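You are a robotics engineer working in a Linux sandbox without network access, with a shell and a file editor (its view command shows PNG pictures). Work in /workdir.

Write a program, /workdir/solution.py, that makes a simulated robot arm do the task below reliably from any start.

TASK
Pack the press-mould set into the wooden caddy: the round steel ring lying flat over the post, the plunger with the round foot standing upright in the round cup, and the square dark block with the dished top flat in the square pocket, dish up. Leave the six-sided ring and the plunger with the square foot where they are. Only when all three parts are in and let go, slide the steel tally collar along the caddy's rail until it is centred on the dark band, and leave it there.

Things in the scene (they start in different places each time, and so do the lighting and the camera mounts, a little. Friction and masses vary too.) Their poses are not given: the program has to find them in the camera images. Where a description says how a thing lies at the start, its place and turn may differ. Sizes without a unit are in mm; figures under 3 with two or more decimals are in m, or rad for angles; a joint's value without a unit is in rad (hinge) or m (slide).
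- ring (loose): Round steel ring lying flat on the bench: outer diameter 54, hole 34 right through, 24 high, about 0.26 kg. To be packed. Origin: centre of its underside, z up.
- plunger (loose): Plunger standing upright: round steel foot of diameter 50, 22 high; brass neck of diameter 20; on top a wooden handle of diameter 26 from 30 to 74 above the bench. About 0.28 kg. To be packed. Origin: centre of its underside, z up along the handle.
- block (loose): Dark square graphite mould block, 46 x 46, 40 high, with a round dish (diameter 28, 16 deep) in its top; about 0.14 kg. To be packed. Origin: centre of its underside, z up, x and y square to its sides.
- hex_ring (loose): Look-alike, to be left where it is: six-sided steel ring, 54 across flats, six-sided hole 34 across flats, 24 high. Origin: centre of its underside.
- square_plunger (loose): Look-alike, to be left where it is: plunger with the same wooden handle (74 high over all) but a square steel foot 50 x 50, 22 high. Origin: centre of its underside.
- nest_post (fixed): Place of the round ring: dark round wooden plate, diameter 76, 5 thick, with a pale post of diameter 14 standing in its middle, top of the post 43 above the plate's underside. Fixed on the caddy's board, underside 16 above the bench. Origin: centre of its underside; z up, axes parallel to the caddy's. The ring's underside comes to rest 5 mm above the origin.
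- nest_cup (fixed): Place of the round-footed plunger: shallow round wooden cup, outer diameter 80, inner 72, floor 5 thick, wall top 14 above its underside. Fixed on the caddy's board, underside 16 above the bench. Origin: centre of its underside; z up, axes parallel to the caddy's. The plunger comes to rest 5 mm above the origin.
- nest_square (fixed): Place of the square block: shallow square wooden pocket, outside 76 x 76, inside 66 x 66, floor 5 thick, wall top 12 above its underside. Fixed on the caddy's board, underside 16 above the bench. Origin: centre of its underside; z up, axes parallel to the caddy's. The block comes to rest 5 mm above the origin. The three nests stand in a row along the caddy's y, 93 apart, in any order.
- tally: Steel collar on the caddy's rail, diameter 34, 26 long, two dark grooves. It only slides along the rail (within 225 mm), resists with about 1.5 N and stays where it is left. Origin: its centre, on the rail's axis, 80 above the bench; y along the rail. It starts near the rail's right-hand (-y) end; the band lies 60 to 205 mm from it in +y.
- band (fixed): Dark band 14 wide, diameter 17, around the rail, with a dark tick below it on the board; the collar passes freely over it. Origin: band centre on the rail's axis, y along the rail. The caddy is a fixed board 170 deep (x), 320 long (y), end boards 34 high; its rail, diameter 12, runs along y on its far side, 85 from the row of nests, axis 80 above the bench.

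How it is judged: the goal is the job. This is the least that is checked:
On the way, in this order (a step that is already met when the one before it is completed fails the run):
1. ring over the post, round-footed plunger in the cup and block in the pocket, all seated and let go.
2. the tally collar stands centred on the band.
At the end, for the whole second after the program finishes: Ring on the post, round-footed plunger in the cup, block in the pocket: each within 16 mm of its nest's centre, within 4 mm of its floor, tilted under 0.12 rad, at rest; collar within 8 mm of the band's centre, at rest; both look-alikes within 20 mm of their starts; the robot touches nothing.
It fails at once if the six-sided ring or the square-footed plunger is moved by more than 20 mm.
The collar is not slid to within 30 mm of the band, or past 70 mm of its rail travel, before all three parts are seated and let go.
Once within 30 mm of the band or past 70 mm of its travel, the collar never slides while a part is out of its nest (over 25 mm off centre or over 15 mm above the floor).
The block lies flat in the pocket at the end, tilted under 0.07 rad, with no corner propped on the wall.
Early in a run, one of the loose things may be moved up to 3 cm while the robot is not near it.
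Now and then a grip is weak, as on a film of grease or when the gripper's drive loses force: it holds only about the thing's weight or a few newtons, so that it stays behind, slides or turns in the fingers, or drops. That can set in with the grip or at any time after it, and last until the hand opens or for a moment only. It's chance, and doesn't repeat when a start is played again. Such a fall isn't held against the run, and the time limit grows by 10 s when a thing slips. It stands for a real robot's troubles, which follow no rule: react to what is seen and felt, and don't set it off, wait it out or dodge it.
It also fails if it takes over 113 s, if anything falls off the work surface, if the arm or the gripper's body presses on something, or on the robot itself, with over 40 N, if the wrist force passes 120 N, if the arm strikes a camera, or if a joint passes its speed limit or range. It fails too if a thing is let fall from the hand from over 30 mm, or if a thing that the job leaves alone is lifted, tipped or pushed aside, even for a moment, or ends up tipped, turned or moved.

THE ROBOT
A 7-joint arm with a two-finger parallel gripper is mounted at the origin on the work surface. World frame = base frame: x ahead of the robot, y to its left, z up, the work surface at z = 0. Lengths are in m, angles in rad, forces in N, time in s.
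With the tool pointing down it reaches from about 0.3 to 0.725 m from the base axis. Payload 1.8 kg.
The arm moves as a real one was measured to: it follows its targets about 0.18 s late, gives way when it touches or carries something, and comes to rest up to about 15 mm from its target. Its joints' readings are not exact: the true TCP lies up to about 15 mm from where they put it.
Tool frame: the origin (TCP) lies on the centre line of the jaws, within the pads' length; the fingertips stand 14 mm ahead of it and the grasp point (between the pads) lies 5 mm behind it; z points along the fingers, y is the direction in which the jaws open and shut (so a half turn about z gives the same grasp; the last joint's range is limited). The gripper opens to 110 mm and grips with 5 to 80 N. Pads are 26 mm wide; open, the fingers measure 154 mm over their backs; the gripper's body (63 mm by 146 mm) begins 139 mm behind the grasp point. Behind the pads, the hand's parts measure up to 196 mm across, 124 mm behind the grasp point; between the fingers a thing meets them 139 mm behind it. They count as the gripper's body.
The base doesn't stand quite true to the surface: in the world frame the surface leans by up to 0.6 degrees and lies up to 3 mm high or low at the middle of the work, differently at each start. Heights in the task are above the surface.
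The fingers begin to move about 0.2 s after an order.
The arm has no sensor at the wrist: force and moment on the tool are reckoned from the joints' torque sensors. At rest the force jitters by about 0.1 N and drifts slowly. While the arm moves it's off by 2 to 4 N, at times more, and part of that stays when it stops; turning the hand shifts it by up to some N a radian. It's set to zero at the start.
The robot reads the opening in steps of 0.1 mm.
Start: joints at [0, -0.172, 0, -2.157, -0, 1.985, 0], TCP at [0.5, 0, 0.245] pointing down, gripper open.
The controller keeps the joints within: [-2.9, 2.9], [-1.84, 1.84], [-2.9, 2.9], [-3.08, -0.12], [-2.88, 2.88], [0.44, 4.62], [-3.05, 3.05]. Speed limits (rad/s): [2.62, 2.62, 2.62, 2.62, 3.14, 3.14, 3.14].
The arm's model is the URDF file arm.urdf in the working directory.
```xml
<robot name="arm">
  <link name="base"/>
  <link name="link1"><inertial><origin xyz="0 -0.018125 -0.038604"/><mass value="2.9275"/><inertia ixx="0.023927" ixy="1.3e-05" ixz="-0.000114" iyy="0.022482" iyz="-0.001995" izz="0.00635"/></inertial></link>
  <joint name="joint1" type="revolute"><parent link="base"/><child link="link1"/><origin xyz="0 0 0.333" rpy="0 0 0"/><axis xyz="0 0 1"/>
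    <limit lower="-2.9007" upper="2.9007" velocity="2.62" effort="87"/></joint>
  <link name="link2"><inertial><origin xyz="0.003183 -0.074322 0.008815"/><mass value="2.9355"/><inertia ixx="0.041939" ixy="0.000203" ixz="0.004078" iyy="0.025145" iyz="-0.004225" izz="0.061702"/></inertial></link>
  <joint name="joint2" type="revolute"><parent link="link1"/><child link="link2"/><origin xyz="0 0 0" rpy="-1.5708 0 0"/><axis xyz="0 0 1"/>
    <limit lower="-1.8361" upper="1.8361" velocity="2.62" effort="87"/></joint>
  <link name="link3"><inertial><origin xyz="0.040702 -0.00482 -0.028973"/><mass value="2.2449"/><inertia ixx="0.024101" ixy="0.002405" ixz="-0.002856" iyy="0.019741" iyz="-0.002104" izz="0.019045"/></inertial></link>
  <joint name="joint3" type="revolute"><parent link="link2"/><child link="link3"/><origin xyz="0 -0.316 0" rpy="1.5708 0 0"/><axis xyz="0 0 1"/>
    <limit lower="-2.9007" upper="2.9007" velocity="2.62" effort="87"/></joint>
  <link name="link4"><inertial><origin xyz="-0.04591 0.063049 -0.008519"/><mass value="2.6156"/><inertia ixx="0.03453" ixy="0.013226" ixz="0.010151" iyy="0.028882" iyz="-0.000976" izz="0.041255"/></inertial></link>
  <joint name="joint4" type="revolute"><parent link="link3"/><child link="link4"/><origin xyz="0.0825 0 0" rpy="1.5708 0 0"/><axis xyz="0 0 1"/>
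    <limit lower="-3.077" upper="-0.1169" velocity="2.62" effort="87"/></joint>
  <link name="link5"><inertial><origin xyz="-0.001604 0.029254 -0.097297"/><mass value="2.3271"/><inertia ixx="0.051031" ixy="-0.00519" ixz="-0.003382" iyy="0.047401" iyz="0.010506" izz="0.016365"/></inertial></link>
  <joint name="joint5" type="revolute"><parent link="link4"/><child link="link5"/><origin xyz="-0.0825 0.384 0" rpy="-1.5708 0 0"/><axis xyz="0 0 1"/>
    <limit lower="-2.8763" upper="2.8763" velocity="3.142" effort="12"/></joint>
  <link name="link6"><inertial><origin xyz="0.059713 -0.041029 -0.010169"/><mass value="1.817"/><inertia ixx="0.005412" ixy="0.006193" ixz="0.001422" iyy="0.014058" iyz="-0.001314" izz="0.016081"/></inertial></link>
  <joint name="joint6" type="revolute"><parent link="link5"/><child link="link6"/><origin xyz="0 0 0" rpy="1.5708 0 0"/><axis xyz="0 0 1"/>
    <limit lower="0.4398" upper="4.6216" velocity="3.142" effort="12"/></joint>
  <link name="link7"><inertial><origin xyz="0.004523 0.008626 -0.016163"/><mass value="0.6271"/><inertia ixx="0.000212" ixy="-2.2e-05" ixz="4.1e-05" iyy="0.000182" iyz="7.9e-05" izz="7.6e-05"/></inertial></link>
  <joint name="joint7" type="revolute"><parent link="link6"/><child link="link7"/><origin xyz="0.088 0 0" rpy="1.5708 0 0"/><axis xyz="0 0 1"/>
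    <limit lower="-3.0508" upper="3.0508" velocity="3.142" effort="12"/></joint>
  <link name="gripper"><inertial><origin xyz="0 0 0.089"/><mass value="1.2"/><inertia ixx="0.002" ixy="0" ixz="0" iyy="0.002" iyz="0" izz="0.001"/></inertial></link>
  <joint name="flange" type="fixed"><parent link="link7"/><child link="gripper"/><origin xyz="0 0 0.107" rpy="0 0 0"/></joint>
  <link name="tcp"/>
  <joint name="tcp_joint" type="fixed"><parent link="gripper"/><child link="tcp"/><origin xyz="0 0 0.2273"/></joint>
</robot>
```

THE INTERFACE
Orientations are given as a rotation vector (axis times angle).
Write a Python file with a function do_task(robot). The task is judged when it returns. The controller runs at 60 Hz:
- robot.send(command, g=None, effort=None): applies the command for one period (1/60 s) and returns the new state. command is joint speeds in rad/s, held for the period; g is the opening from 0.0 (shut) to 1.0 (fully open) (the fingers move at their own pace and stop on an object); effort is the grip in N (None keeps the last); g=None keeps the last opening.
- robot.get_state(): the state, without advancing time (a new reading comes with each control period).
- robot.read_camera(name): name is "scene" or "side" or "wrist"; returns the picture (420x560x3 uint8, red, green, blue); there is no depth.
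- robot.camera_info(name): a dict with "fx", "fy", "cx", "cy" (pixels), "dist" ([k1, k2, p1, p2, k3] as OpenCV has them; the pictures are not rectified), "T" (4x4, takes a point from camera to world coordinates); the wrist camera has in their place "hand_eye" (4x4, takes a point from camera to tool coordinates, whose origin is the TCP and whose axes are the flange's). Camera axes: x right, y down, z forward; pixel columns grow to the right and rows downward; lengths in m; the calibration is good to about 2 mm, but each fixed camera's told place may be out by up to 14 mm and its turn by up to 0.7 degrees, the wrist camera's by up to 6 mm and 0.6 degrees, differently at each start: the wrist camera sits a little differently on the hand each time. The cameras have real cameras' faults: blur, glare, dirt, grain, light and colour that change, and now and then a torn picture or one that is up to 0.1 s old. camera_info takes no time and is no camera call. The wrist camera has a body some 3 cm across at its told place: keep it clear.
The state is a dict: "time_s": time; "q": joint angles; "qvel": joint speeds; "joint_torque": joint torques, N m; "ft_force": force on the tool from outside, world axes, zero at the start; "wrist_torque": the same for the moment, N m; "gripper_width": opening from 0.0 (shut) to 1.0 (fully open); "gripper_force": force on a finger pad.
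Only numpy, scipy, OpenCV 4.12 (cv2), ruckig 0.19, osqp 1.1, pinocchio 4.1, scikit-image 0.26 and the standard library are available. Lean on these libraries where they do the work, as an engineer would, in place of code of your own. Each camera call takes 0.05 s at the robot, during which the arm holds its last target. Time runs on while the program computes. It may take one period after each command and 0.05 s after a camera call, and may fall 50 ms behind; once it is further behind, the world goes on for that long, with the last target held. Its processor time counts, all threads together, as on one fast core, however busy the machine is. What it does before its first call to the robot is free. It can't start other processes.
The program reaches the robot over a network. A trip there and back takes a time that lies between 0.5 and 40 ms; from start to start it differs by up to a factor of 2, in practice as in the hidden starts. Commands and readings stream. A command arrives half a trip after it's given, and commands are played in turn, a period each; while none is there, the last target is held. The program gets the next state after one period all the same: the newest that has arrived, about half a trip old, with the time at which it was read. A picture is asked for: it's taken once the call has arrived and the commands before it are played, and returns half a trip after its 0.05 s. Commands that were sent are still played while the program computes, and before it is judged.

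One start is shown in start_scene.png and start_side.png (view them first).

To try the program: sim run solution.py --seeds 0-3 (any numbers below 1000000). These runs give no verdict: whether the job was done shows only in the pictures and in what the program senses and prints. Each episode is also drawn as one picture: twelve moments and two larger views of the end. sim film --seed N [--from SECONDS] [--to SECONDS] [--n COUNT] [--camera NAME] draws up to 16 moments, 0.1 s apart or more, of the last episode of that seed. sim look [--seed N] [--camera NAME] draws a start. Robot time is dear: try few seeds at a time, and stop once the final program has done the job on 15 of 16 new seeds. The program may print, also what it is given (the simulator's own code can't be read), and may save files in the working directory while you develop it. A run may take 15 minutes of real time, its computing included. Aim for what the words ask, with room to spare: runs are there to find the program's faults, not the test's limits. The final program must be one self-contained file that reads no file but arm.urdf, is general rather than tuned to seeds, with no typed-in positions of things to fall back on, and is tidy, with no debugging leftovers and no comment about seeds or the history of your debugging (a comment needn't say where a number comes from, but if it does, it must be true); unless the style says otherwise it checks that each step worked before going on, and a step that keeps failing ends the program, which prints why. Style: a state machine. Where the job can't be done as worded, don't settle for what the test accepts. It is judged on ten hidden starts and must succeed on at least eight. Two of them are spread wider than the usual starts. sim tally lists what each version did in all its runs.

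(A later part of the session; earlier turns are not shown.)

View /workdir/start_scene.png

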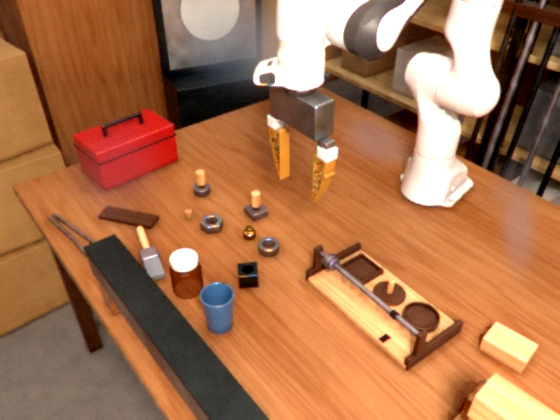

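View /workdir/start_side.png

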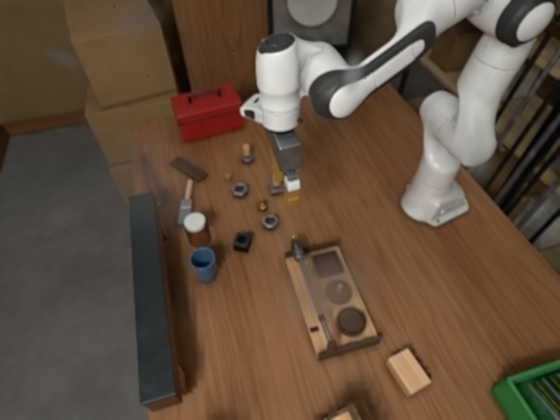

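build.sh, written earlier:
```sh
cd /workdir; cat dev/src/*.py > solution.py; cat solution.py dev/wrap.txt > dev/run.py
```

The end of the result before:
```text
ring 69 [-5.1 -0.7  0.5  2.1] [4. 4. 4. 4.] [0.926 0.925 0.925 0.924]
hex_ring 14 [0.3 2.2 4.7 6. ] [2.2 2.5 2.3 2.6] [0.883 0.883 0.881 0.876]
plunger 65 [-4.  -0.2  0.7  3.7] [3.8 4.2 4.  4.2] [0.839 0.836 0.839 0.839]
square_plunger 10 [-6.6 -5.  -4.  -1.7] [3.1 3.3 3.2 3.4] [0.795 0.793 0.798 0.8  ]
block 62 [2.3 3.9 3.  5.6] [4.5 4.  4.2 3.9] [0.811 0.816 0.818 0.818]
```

```bash
cd /workdir; python3 - <<'EOF'
exec(open('dev/ed.py').read())
sub(S,"HANDLE = Prism(0, 26, 30, 74)","# Chamfered rims look up to 1 mm narrower than the things are.\nHANDLE = Prism(0, 25.5, 30, 74)",'Prism(0, 54, 0, 24)','Prism(0, 53, 0, 24)','Prism(0, 50, 0, 22)','Prism(0, 49, 0, 22)','Prism(4, 50, 0, 22)','Prism(4, 49.3, 0, 22)')
sub(J,"(0.002, 0.001, 0.0003, 0, 0, 0.01)","(0.002, 0.001, 0.001, 0, 0, 0.01)",
"        if shift is None or shift > 0.008 or tilt_of","        tolerated = 0.009 + 0.002 * self.failures[\"hold\", self.name]\n        if shift is None or shift > tolerated or tilt_of")
EOF
cat > dev/inject.py <<'EOF'
def inject(job):
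    """Test only: drop each part once beside its nest."""
    a=job.arm; done=set(); rng=np.random.default_rng(os.getpid()); c0=job.carry
    def carry():
        n=job.name
        if n in done: return c0()
        done.add(n); d=rng.choice([.018,.03,.045,.06]); print('INJECT',n,d)
        last=job.route.pop(); r=c0()
        if r is not State.SEAT: job.route.append(last); done.discard(n); return r
        job.route.append(last)
        p=job.hand_over(apply(job.world.nest(n),[-d,rng.uniform(-.008,.008),0]),job.world.plan_seat_yaw(n),last[2]); a.move(p,Arm.CARRY)
        a.opening=.075; a.hold(.4); a.opening=0.; a.hold(.35); return State.CHECK_GRIP
    job.carry=carry
EOF
sh dev/build.sh; sim run dev/run.py --seeds 12-14 > dev/out.txt; grep -v -E '(CHECK_GRIP|LIFT|CARRY|GRASP|CHOOSE_PART|FIND_.*)$' dev/out.txt
```

```text
seed 12: ran (68.02 s, 7.77 s of it while the program computed)
  peaks (forces smoothed over 0.04 s; joint_speed as a share of its limit): {'wrist_N': 7.72, 'joint_speed': 0.57}
  printed:
      12.5 s          CALIBRATE
      12.5 s          the views agree to 0.52 pixels; the nests are for plunger, block, ring
      15.0 s          the band is 107.0 mm from the collar, match 0.61 and 0.63
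      15.0 s  ring    LOCATE
      16.7 s  ring    to be gripped at [ 0.474 -0.137  0.006  0.3  ], tilt 0.00, risk 0.24
      20.9 s  ring    in the hand: shifted 0.6 mm, tilt 0.01, match 0.90
    INJECT ring 0.018
      26.0 s  ring    the part was dropped
      26.0 s  ring    LOCATE
      27.5 s  ring    to be gripped at [0.408 0.406 0.006 0.   ], tilt 0.00, risk 0.48
      31.6 s  ring    in the hand: shifted 1.2 mm, tilt 0.01, match 0.88
      33.3 s  ring    SEAT
      33.4 s  ring    in the hand: shifted 0.7 mm, tilt 0.00, match 0.86
      36.0 s  ring    touched down 1.6 mm above where it should
      36.5 s  ring    CHECK_PART
      38.1 s  ring    ring is (0.4, 1.2) mm off its nest's centre, tilt 0.00, match 0.97
      38.1 s  block   LOCATE
      40.0 s  block   to be gripped at [ 0.591 -0.082  0.014  0.499], tilt 0.00, risk 0.15
      44.0 s  block   in the hand: shifted 0.7 mm, tilt 0.01, match 0.84
    INJECT block 0.06
      49.0 s  block   the part was dropped
      49.0 s  block   LOCATE
      51.2 s  block   the part is not where it was thought to be
      51.2 s  block   SEARCH
      65.8 s  block   giving up in SEARCH: the block is nowhere to be seen standing; it may have fallen over
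    offsets [ -0.3   5.2   3.6  -2.5  25.1 -11.8   6.9] [ 0.07 -0.2 ] [  0.    0.   -5.9   2.6 -10.8   0. ]
    dev/runs/r19437_24574.pkl
seed 13: stopped at 113.01 s: out of time (113.01 s, 7.98 s of it while the program computed)
  peaks (forces smoothed over 0.04 s; joint_speed as a share of its limit): {'wrist_N': 11.39, 'joint_speed': 0.57}
  printed:
      12.5 s          CALIBRATE
      12.5 s          the views agree to 0.60 pixels; the nests are for plunger, ring, block
      15.0 s          the band is 180.5 mm from the collar, match 0.39 and 0.56
      15.0 s  ring    LOCATE
      16.5 s  ring    to be gripped at [ 0.455 -0.381  0.006 -1.1  ], tilt 0.00, risk 0.01
      19.1 s  ring    the fingers met something 2.8 mm short
      21.3 s  ring    in the hand: shifted 1.9 mm, tilt 0.01, match 0.87
    INJECT ring 0.06
      26.4 s  ring    the part was dropped
      26.4 s  ring    LOCATE
      28.0 s  ring    to be gripped at [0.342 0.203 0.034 0.5  ], tilt 0.30, risk 0.02
      32.1 s  ring    the grip feels wrong (0.4 mm, 0 N)
      32.1 s  ring    LOCATE
      34.0 s  ring    to be gripped at [0.331 0.198 0.006 0.7  ], tilt 0.00, risk 0.02
      38.2 s  ring    in the hand: shifted 2.2 mm, tilt 0.01, match 0.87
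      42.0 s  ring    SEAT
      42.3 s  ring    in the hand: shifted 0.3 mm, tilt 0.00, match 0.86
      44.5 s  ring    touched down 1.9 mm above where it should
      45.0 s  ring    CHECK_PART
      46.8 s  ring    ring is (1.2, 1.1) mm off its nest's centre, tilt 0.00, match 0.97
      46.8 s  block   LOCATE
      48.5 s  block   to be gripped at [ 0.446 -0.206  0.014 -1.434], tilt 0.00, risk 0.29
      52.5 s  block   in the hand: shifted 1.3 mm, tilt 0.01, match 0.89
    INJECT block 0.045
      57.5 s  block   the part was dropped
      57.5 s  block   LOCATE
      59.7 s  block   the part is not where it was thought to be
      59.7 s  block   SEARCH
      63.5 s  block   LOCATE
      65.3 s  block   to be gripped at [0.399 0.3   0.014 1.382], tilt 0.22, risk 0.10
      69.4 s  block   the grip feels wrong (37.6 mm, 40 N)
      69.4 s  block   LOCATE
      71.2 s  block   to be gripped at [ 0.398  0.301  0.014 -0.192], tilt 0.20, risk 0.01
      76.4 s  block   in the hand: shifted 19.1 mm, tilt 0.09, match 0.46
      76.4 s  block   the part has slid or leans in the hand
      76.4 s  block   SET_DOWN
      78.2 s  block   LOCATE
      79.9 s  block   to be gripped at [ 0.391  0.301  0.014 -0.188], tilt 0.00, risk 0.05
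      84.4 s  block   in the hand: shifted 0.4 mm, tilt 0.01, match 0.40
      84.4 s  block   the part has slid or leans in the hand
      84.4 s  block   SET_DOWN
      86.5 s  block   LOCATE
      88.3 s  block   to be gripped at [0.392 0.303 0.014 1.383], tilt 0.00, risk 0.02
      93.0 s  block   the grip feels wrong (37.5 mm, 40 N)
      93.0 s  block   LOCATE
      94.9 s  block   to be gripped at [ 0.391  0.302  0.012 -0.182], tilt 0.15, risk 0.26
     100.0 s  block   in the hand: shifted 16.7 mm, tilt 0.09, match 0.46
     100.0 s  block   the part has slid or leans in the hand
     100.0 s  block   SET_DOWN
     101.8 s  block   LOCATE
     104.5 s  block   to be gripped at [0.39  0.301 0.014 1.358], tilt 0.22, risk 0.02
     108.5 s  block   the grip feels wrong (37.6 mm, 40 N)
     108.5 s  block   LOCATE
     110.4 s  block   to be gripped at [0.389 0.302 0.015 1.37 ], tilt 0.21, risk 0.01
seed 14: ran (70.53 s, 6.5 s of it while the program computed)
  peaks (forces smoothed over 0.04 s; joint_speed as a share of its limit): {'wrist_N': 5.83, 'joint_speed': 0.57}
  printed:
      12.4 s          CALIBRATE
      12.4 s          the views agree to 0.55 pixels; the nests are for block, plunger, ring
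      15.0 s          the band is 149.0 mm from the collar, match 0.49 and 0.58
      15.0 s  ring    LOCATE
      16.4 s  ring    to be gripped at [ 0.445 -0.363  0.006 -1.1  ], tilt 0.00, risk 0.03
      20.4 s  ring    in the hand: shifted 0.2 mm, tilt 0.01, match 0.87
    INJECT ring 0.018
      26.0 s  ring    the part was dropped
      26.0 s  ring    LOCATE
      27.5 s  ring    the part is not where it was thought to be
      27.5 s  ring    SEARCH
      28.9 s  ring    LOCATE
      30.6 s  ring    to be gripped at [0.391 0.386 0.006 0.6  ], tilt 0.00, risk 0.01
      34.7 s  ring    in the hand: shifted 0.8 mm, tilt 0.01, match 0.88
      38.7 s  ring    SEAT
      39.0 s  ring    in the hand: shifted 0.4 mm, tilt 0.00, match 0.83
      41.4 s  ring    touched down 0.5 mm above where it should
      41.9 s  ring    CHECK_PART
      43.6 s  ring    ring is (0.3, 0.3) mm off its nest's centre, tilt 0.00, match 0.97
      43.6 s  plunger LOCATE
      45.6 s  plunger to be gripped at [ 0.525 -0.21   0.036 -1.3  ], tilt 0.00, risk 0.03
      49.7 s  plunger in the hand: shifted 0.6 mm, tilt 0.01, match 0.78
    INJECT plunger 0.06
      55.0 s  plunger the part was dropped
      55.0 s  plunger LOCATE
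      56.3 s  plunger the part is not where it was thought to be
      56.3 s  plunger SEARCH
      68.5 s  plunger giving up in SEARCH: the plunger is nowhere to be seen standing; it may have fallen over
    offsets [ -0.2 -16.7   3.7  -8.5  23.   -8.2  12.7] [-0.08 -0.39] [ 0.   0.  -6.1  0.7 -6.5  0. ]
    dev/runs/r19445_24576.pkl
seed 12 drawn, picture: /workdir/pics/film_23_12.png
seed 13 drawn, picture: /workdir/pics/film_23_13.png
seed 14 drawn, picture: /workdir/pics/film_23_14.png
3 run
```

```bash
cd /workdir; python3 dev/show.py dev/runs/r19437_24574.pkl 26 54.5; cp dev/m0.png dev/a.png; python3 dev/show.py dev/runs/r19445_24576.pkl 26 60; python3 -c "
import cv2,numpy as np
r=cv2.imread
cv2.imwrite('dev/m1.png',np.vstack([r('dev/a.png')[:420],r('dev/a.png')[840:],r('dev/m0.png')[:420],r('dev/m0.png')[840:]]))"
```

View /workdir/dev/m1.png

View /workdir/pics/film_23_13.png

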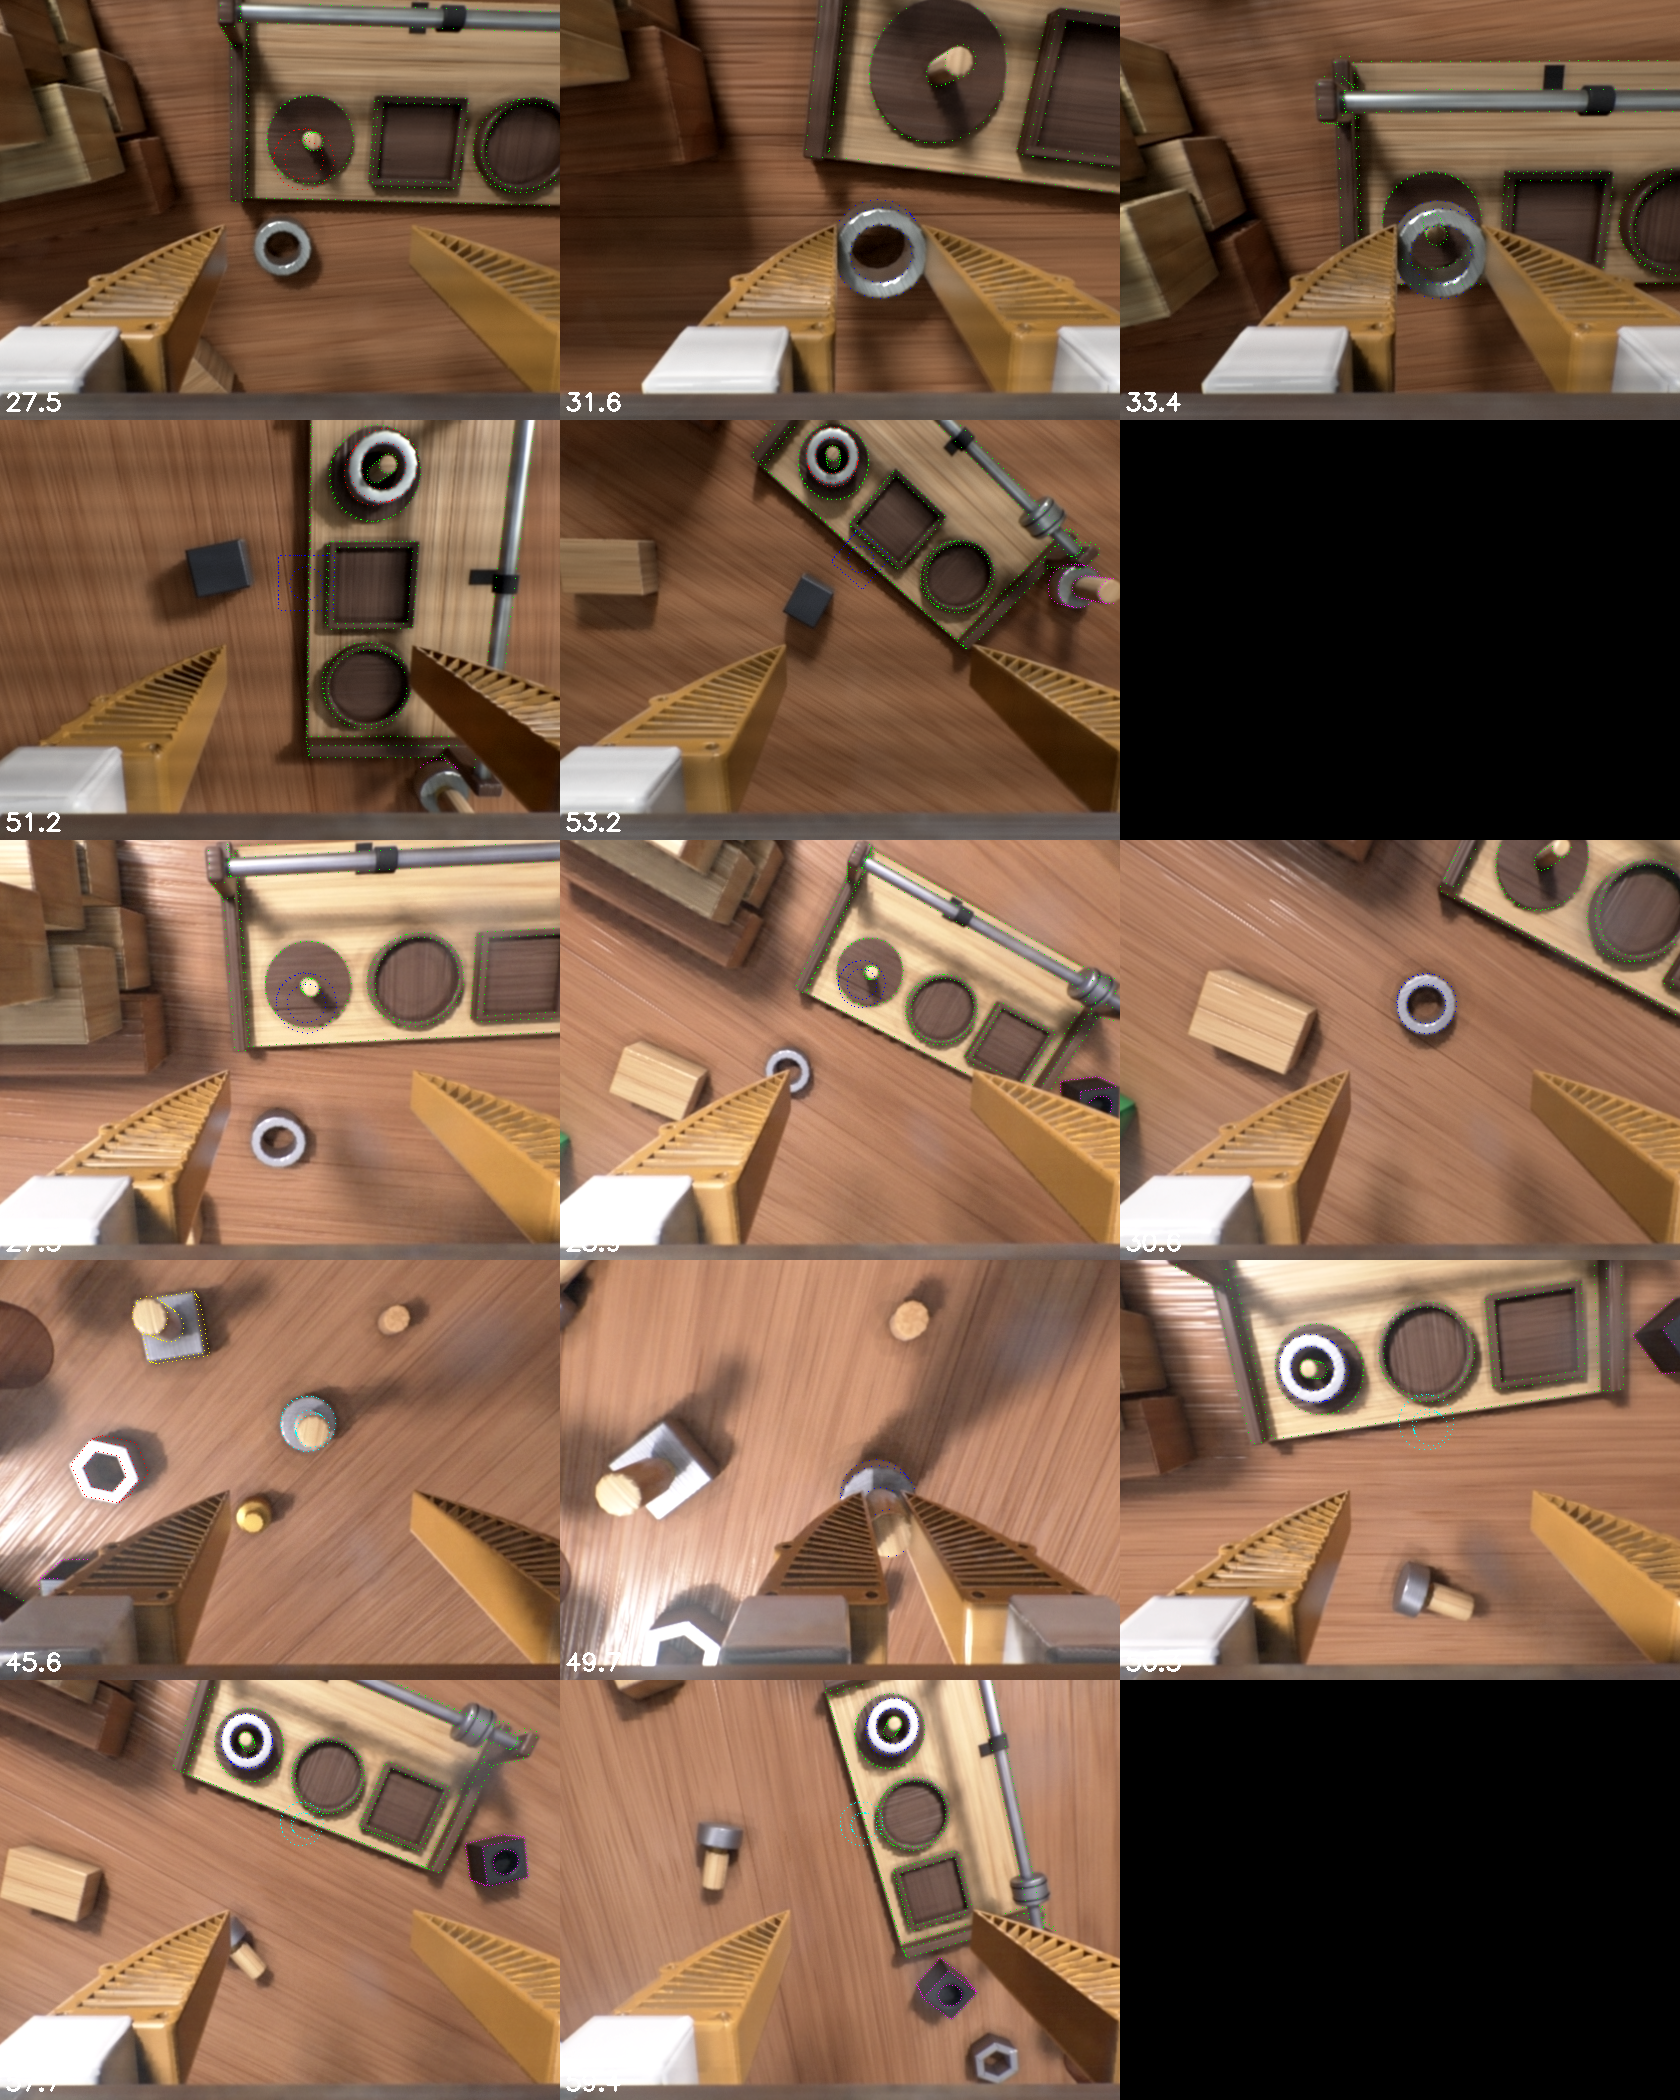

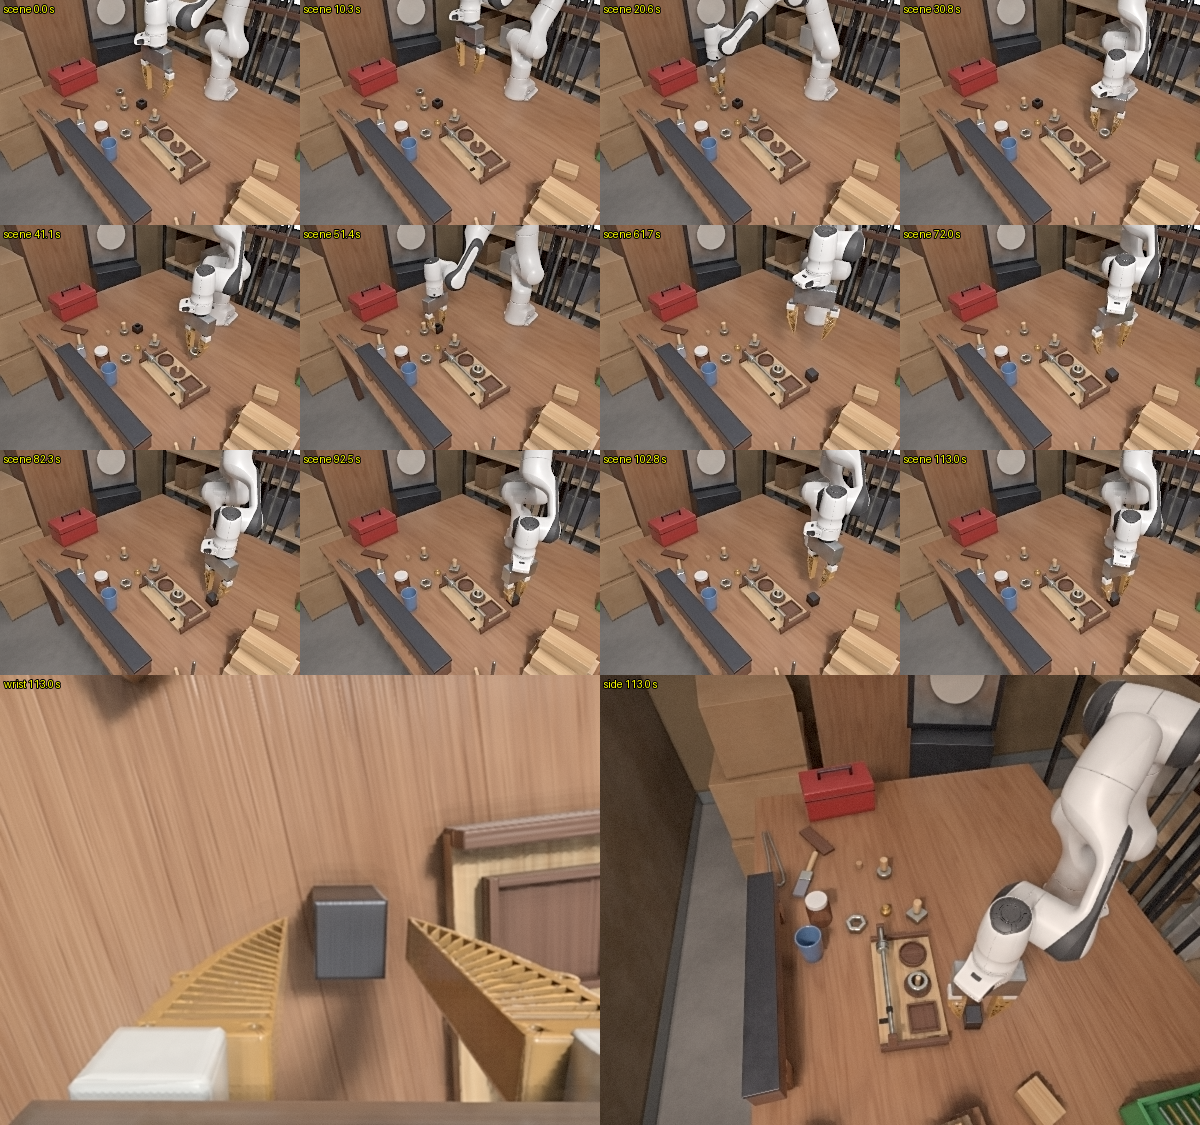

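```bash
cd /workdir; ls -t dev/runs | head -4; python3 - <<'EOF'
exec(open('dev/lib.py').read())
DISH=Shape([Prism(0,28,0,40,solid=False)],spacing=.003)
o=[]
for f in sorted(glob.glob('dev/runs/*')):
    R=pickle.load(open(f,'rb')); cam=Camera(R['info']); cam.hand_eye=R['he']; k=Kinematics(); k.offsets,k.base,k.sag=R['off'],R['base'],R.get('sag',np.zeros(7)); r=[]
    for s in R['shots'][9:]:
        if s['held'] is None and 'block' in s['things']:
            v=View(cam,s['pic'],s['q'],k.tool(s['q']),s['w']); p=fit(SHAPES['block'],s['things']['block'],[v],FLAT_SIGMA,7); m,sh=v.match(SHAPES['block'],p)
            if sh>.95 and m>.55: r.append((round(m,2),round(v.match(DISH,p)[0],2)))
    print(f,r)
EOF
sim film --seed 13 --from 18.4 --to 20.6 --n 8 --camera wrist
```

```text
r19445_24576.pkl
r19437_24574.pkl
r19292_15307.pkl
r19276_15308.pkl
dev/runs/r18528_12686.pkl [(0.9, 0.86), (0.88, 0.79), (0.87, 0.92), (0.87, 0.78)]
dev/runs/r18533_12687.pkl [(0.91, 0.89), (0.85, 0.84), (0.86, 0.94), (0.75, 0.88), (0.72, 0.91), (0.85, 0.83), (0.74, 0.83), (0.87, 0.86)]
dev/runs/r18720_16548.pkl [(0.9, 0.9), (0.9, 0.88), (0.87, 0.91), (0.82, 0.89), (0.8, 0.86), (0.83, 0.93)]
dev/runs/r18723_16547.pkl [(0.88, 0.87), (0.9, 0.83), (0.76, 0.92), (0.76, 0.92), (0.8, 0.92)]
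dev/runs/r18723_16553.pkl [(0.89, 0.86), (0.85, 0.78), (0.83, 0.93)]
dev/runs/r18728_16551.pkl [(0.87, 0.83), (0.73, 0.83), (0.66, 0.79), (0.61, 0.8), (0.69, 0.85)]
dev/runs/r18791_29017.pkl [(0.89, 0.91), (0.91, 0.89), (0.85, 0.91), (0.81, 0.86), (0.88, 0.89)]
dev/runs/r18797_29014.pkl [(0.8, 0.88), (0.87, 0.89), (0.9, 0.84), (0.86, 0.88), (0.86, 0.91)]
dev/runs/r18800_30782.pkl [(0.84, 0.85), (0.79, 0.71), (0.75, 0.89), (0.75, 0.89), (0.73, 0.8)]
dev/runs/r18804_28542.pkl [(0.83, 0.88), (0.72, 0.8), (0.76, 0.8), (0.85, 0.8), (0.81, 0.83), (0.62, 0.64)]
dev/runs/r19276_15308.pkl [(0.88, 0.9), (0.76, 0.78), (0.8, 0.92), (0.69, 0.81)]
dev/runs/r19292_15307.pkl [(0.83, 0.94), (0.74, 0.88), (0.89, 0.9), (0.82, 0.91), (0.79, 0.89), (0.9, 0.88)]
dev/runs/r19437_24574.pkl [(0.9, 0.85)]
dev/runs/r19445_24576.pkl [(0.87, 0.92), (0.76, 0.81), (0.76, 0.81)]
picture: /workdir/pics/part_0_13.png
```

View /workdir/pics/part_0_13.png

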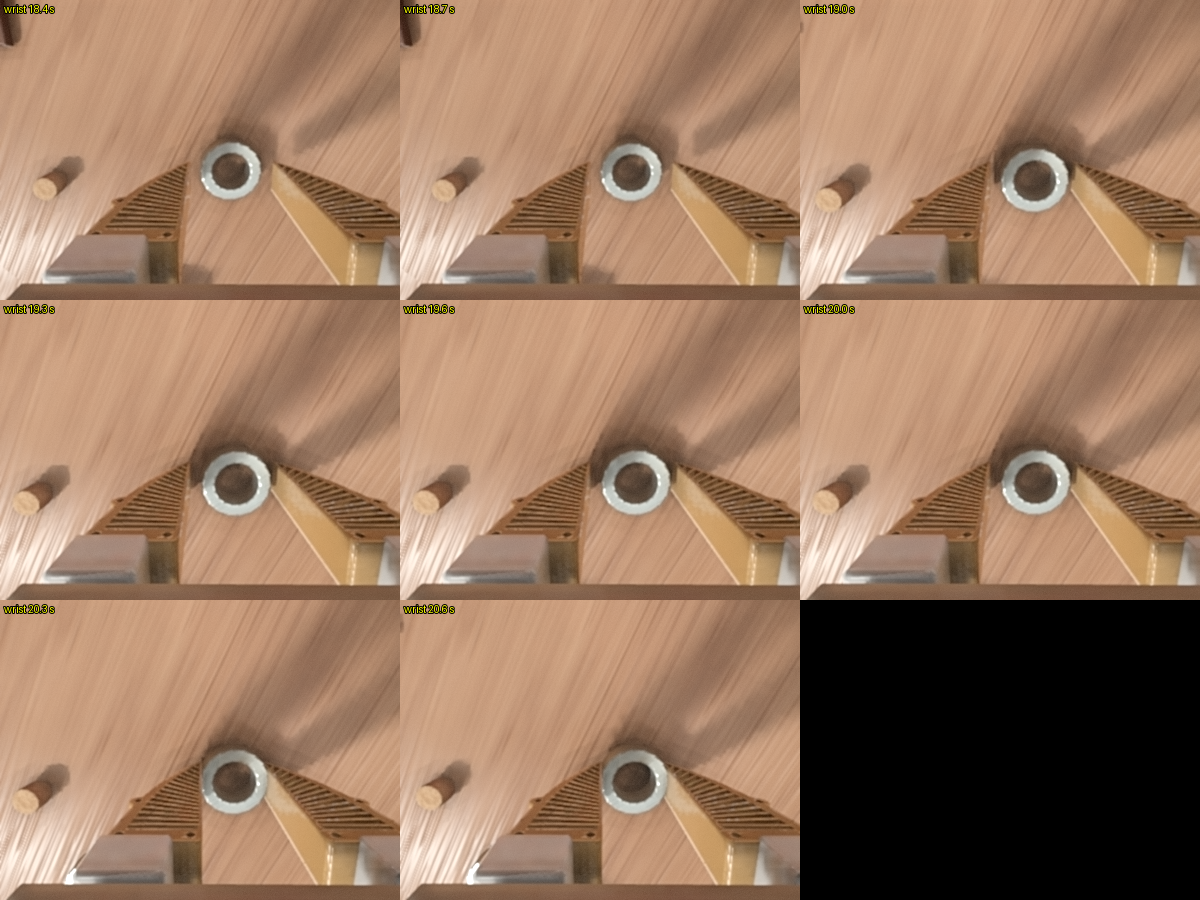

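```bash
cd /workdir; python3 - <<'EOF'
exec(open('dev/ed.py').read())
sub(S,'Part(0.054, 0.006,','Part(0.054, 0.007,','''    "block": Shape([Prism(4, 46, 0, 40), Prism(0, 28, 0, 40, solid=False)],
                   symmetry=np.pi / 2, levels=[0.040], tone=DISH_TONE),
}
''','''    "block": Shape([Prism(4, 46, 0, 40), DISH_RIM], symmetry=np.pi / 2, levels=[0.040], tone=DISH_TONE),
}
DISH = Shape([DISH_RIM])
''',"HANDLE = Prism(0, 25.5, 30, 74)","HANDLE, DISH_RIM = Prism(0, 25.5, 30, 74), Prism(0, 28, 0, 40, solid=False)")
sub(W,"-0.08 < x < 0.14 and abs(y) < 0.185","-0.068 < x < 0.132 and abs(y) < 0.175",
"heights[clutter & (BENCH.point(np.indices(BENCH.size).T).T[0] > 0.70)] = TALL_CLUTTER_HEIGHT","radius = np.linalg.norm(BENCH.point(np.indices(BENCH.size).T), axis=2).T\n        heights[clutter & (radius > OUTER_REACH)] = TALL_CLUTTER_HEIGHT",
"INNER_REACH = 0.32","INNER_REACH, OUTER_REACH = 0.32, 0.70",
"        spots = spots[np.abs(np.linalg.norm(spots, axis=1) - 0.51) < 0.51 - INNER_REACH]\n","        radius = np.linalg.norm(spots, axis=1)\n        spots = spots[(radius > INNER_REACH) & (radius < OUTER_REACH)]\n",
"tips[2] = max(tips[2], 0.006)","tips[2] = max(tips[2], part.grip_at)")
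sub(J,"INNER_REACH, 0.70)","INNER_REACH, OUTER_REACH)",
"if found else 0.5\n","if found else 0.6\n",
'''        if found:
            world.things[name] = found.pose
        return found is not None
''','''        if found is None or name == "block" and view.match(DISH, found.pose)[0] < 0.4:
            return False
        world.things[name] = found.pose
        return True
''',
"def sight_around(self, view, pose, span=0.13):","def sight_around(self, view, pose, span):",
"        if not self.sight_around(view, world.things[name]):","        if not self.sight_around(view, world.things[name], 0.2 if name in self.strayed else 0.13):",
'frame([*point, 0]), span=0.25)','frame([*point, 0]), 0.25)',
'''        missing = [name for name in (SHAPES if first else PARTS) if name not in world.things]
''','''        seen = {one.name for one in world.identify(self.sightings) if one.merit > 0.6 or not first}
        missing = [name for name in (SHAPES if first else PARTS) if name not in seen]
''',"        world.identify(self.sightings)\n","",
'''        if not (self.move_to_height(top + 0.012, Arm.NEAR, arm.pushed(9.0))
                and self.move_to_height(pose[2], Arm.GENTLE, arm.pushed(7.0))):
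''','''        pushed = arm.pushed(7.0)
        if not (self.move_to_height(top + 0.012, Arm.NEAR, pushed) and self.move_to_height(pose[2], Arm.GENTLE, pushed)):
            arm.hold(0.05)
''',
"            self.move_to_height(reached + 0.002, Arm.GENTLE)","            self.move_to_height(reached + 0.003, Arm.GENTLE)",
'''    def carry(self):
''','''    def carry(self):
        """A slip stops the hand, except on the last leg: a part that falls on the caddy's edge tumbles."""
''',
'''            level = abs(pose[2] - arm.goal[2]) < 0.004 or self.move_to_height(pose[2], Arm.CARRY, self.slipping)
            if not (level and arm.move(pose, Arm.CARRY, self.slipping)):
''','''            level = abs(pose[2] - arm.goal[2]) < 0.004 or self.move_to_height(pose[2], Arm.CARRY, self.slipping)
            if not (level and arm.move(pose, Arm.CARRY, self.slipping if len(self.route) > 1 else self.grip_lost)):
''',
'''            if apart(here, world.nest(name)) < 0.05 and tilt_of(here) < MAX_TILT_IN_HAND and len(self.route) == 1:
                arm.move(self.hand_over(self.route[0], world.plan_seat_yaw(name), self.route[0][2]), Arm.NEAR,
                         self.grip_lost)
                return State.SEAT
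''','',
'''        self.world.things[self.name] = frame([*self.arm.pose()[:2], 0], self.arm.goal[3])
        self.held, self.arm.payload = None, 0.0
        self.strayed.add(self.name)
''','''        self.let_go()
''',
'''        for name in PARTS:
            if not self.sight_in_nest(view, name):
                self.name, self.to_pack = name, [name]
                return self.failed("check", "the part does not look seated any more", State.CHECK_PART)
''','''        for name in PARTS:
            if not self.failures["set", name] and not self.sight_in_nest(view, name):
                self.name, self.to_pack = name, [name]
                return self.failed("set", "the part needs a closer look", State.CHECK_PART)
''',
'''    def check_set(self):
''','''    def check_set(self):
        """Look at all three parts once more. One that is in doubt goes through its own check again."""
''')
EOF
cat > dev/inject.py <<'EOF'
def inject(job):
    """Test only: drop block and plunger at speed over the bench, and the ring while it goes down the post."""
    a=job.arm; t0=a._tick; done={}
    def tick(p=None):
        n=job.name
        if job.held is not None and n not in done and job.route is not None:
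            if (n!='ring' and len(job.route)==2 and np.abs(a.v_ref[0])>.25) or (n=='ring' and len(job.route)==0 and a.goal[2]<.07):
                done[n]=a.time; a.opening=PARTS[n].width+.01; print('INJECT',n,a.goal)
        if n in done and done[n]>0 and a.time>done[n]+.15: done[n]=-1; a.opening=0. if job.held is not None else a.opening
        t0(p)
    a._tick=tick
EOF
sh dev/build.sh; sim run dev/run.py --seeds 15-16 > dev/out.txt; grep -v -E '(CHECK_GRIP|LIFT|CARRY|GRASP|CHOOSE_PART|FIND_.*)$' dev/out.txt
```

```text
seed 15: ran (92.02 s, 4.38 s of it while the program computed)
  peaks (forces smoothed over 0.04 s; joint_speed as a share of its limit): {'wrist_N': 17.06, 'joint_speed': 0.57}
  printed:
      12.5 s          CALIBRATE
      12.5 s          the views agree to 0.56 pixels; the nests are for ring, plunger, block
      15.0 s          the band is 93.0 mm from the collar, match 0.51 and 0.59
      15.0 s  ring    LOCATE
      16.8 s  ring    to be gripped at [0.649 0.06  0.007 0.8  ], tilt 0.00, risk 0.11
      20.8 s  ring    in the hand: shifted 0.8 mm, tilt 0.01, match 0.85
      27.1 s  ring    SEAT
      27.4 s  ring    in the hand: shifted 0.2 mm, tilt 0.00, match 0.84
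    INJECT ring [ 0.44617065  0.10693825  0.06935755 -0.18968279]
      29.9 s  ring    the part was dropped
      29.9 s  ring    CHECK_PART
      31.5 s  ring    ring is (-4.8, -2.0) mm off its nest's centre, tilt 0.00, match 0.97
      31.5 s  block   LOCATE
      33.3 s  block   to be gripped at [ 0.487 -0.37   0.014 -0.843], tilt 0.00, risk 0.07
      37.3 s  block   in the hand: shifted 1.0 mm, tilt 0.01, match 0.72
    INJECT block [ 0.30262492  0.08657687  0.04675626 -0.82365574]
      40.8 s  block   a slip is felt
      41.5 s  block   the part was dropped
      41.5 s  block   LOCATE
      43.0 s  block   to be gripped at [ 0.321  0.142  0.014 -0.639], tilt 0.00, risk 0.16
      47.8 s  block   in the hand: shifted 1.4 mm, tilt 0.01, match 0.76
      51.2 s  block   SEAT
      51.4 s  block   in the hand: shifted 0.7 mm, tilt 0.00, match 0.63
      53.6 s  block   touched down 1.7 mm above where it should
      54.1 s  block   CHECK_PART
      55.7 s  block   block is (-0.1, 0.7) mm off its nest's centre, tilt 0.00, match 0.89
      55.7 s  plunger LOCATE
      57.5 s  plunger to be gripped at [ 0.525 -0.101  0.036  0.8  ], tilt 0.00, risk 0.04
      61.8 s  plunger in the hand: shifted 0.4 mm, tilt 0.01, match 0.70
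    INJECT plunger [ 0.30147879 -0.15335808  0.08787478  0.7814358 ]
      64.5 s  plunger a slip is felt
      65.2 s  plunger the part was dropped
      65.2 s  plunger LOCATE
      66.5 s  plunger to be gripped at [ 0.304 -0.093  0.036  0.6  ], tilt 0.00, risk 0.06
      70.8 s  plunger in the hand: shifted 0.7 mm, tilt 0.01, match 0.68
      75.1 s  plunger SEAT
      75.4 s  plunger in the hand: shifted 0.7 mm, tilt 0.00, match 0.81
      77.5 s  plunger touched down 2.5 mm above where it should
      78.0 s  plunger CHECK_PART
      79.5 s  plunger plunger is (0.2, 0.7) mm off its nest's centre, tilt 0.00, match 0.83
      79.5 s          CHECK_SET
      80.5 s          ring is (-4.7, -1.8) mm off its nest's centre, tilt 0.00, match 0.93
      80.5 s          block is (0.5, 0.3) mm off its nest's centre, tilt 0.00, match 0.85
      80.5 s          plunger is (0.4, 0.8) mm off its nest's centre, tilt 0.00, match 0.84
      80.5 s          GRIP_COLLAR
      82.5 s          collar is -91.5 mm from the band, match 0.53
      85.4 s          SLIDE_COLLAR
      88.0 s          CHECK_COLLAR
      90.3 s          collar is -1.0 mm from the band, match 0.57
      90.3 s          done: the set is packed and the collar is on the band
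    offsets [ -0.1 -18.9  -3.   -9.3  20.6 -14.1  14.5] [-0.15 -0.34] [ -0.    0.   -5.6  -8.7 -10.7   0. ]
    dev/runs/r19685_6339.pkl
seed 16: ran (92.62 s, 4.37 s of it while the program computed)
  peaks (forces smoothed over 0.04 s; joint_speed as a share of its limit): {'wrist_N': 17.5, 'joint_speed': 0.57}
  printed:
      12.7 s          CALIBRATE
      12.7 s          the views agree to 0.53 pixels; the nests are for plunger, block, ring
      15.2 s          the band is 73.5 mm from the collar, match 0.50 and 0.61
      15.2 s  ring    LOCATE
      17.1 s  ring    to be gripped at [0.426 0.023 0.007 1.4  ], tilt 0.00, risk 0.11
      21.1 s  ring    in the hand: shifted 0.6 mm, tilt 0.01, match 0.85
      26.1 s  ring    SEAT
      26.4 s  ring    in the hand: shifted 0.5 mm, tilt 0.00, match 0.86
    INJECT ring [ 0.4804489   0.33851032  0.06954897 -0.05957962]
      28.9 s  ring    the part was dropped
      28.9 s  ring    CHECK_PART
      30.6 s  ring    ring is (2.8, -9.5) mm off its nest's centre, tilt 0.00, match 0.93
      30.6 s  block   LOCATE
      33.1 s  block   to be gripped at [ 0.399 -0.301  0.014  1.023], tilt 0.00, risk 0.06
      37.1 s  block   in the hand: shifted 1.0 mm, tilt 0.01, match 0.82
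    INJECT block [ 0.33185355 -0.0326158   0.04862464  0.99849757]
      39.9 s  block   a slip is felt
      40.6 s  block   the part was dropped
      40.6 s  block   LOCATE
      42.3 s  block   to be gripped at [0.342 0.019 0.014 0.779], tilt 0.00, risk 0.02
      46.8 s  block   in the hand: shifted 1.6 mm, tilt 0.01, match 0.83
      51.0 s  block   SEAT
      51.3 s  block   in the hand: shifted 1.1 mm, tilt 0.00, match 0.72
      53.7 s  block   touched down -2.7 mm above where it should
      54.2 s  block   CHECK_PART
      56.0 s  block   block is (1.2, 1.9) mm off its nest's centre, tilt 0.00, match 0.82
      56.0 s  plunger LOCATE
      57.6 s  plunger to be gripped at [0.644 0.063 0.036 0.7  ], tilt 0.00, risk 0.09
      61.5 s  plunger in the hand: shifted 0.3 mm, tilt 0.01, match 0.76
    INJECT plunger [ 0.38939647 -0.03125827  0.08769077  0.66672553]
      65.0 s  plunger a slip is felt
      65.7 s  plunger the part was dropped
      65.7 s  plunger LOCATE
      67.3 s  plunger to be gripped at [0.382 0.027 0.036 0.5  ], tilt 0.00, risk 0.04
      71.6 s  plunger in the hand: shifted 0.2 mm, tilt 0.01, match 0.74
      75.7 s  plunger SEAT
      76.0 s  plunger in the hand: shifted 0.4 mm, tilt 0.00, match 0.74
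      78.5 s  plunger touched down -1.0 mm above where it should
      79.0 s  plunger CHECK_PART
      80.7 s  plunger plunger is (0.4, 1.2) mm off its nest's centre, tilt 0.00, match 0.85
      80.7 s          CHECK_SET
      81.8 s          ring is (3.1, -10.3) mm off its nest's centre, tilt 0.00, match 0.91
      81.8 s          block is (1.5, 2.2) mm off its nest's centre, tilt 0.00, match 0.72
      81.8 s          plunger is (1.1, 1.3) mm off its nest's centre, tilt 0.00, match 0.82
      81.8 s          GRIP_COLLAR
      83.9 s          collar is -73.5 mm from the band, match 0.54
      86.2 s          SLIDE_COLLAR
      88.7 s          CHECK_COLLAR
      90.9 s          collar is -0.5 mm from the band, match 0.49
      90.9 s          done: the set is packed and the collar is on the band
    offsets [ -0.2  -4.6   2.6  -3.   25.3 -11.4   8.5] [-0.1  -0.36] [ -0.   -0.   -7.    0.5 -11.2  -0. ]
    dev/runs/r19687_6340.pkl
seed 15 drawn, picture: /workdir/pics/film_25_15.png
seed 16 drawn, picture: /workdir/pics/film_25_16.png
2 run
```

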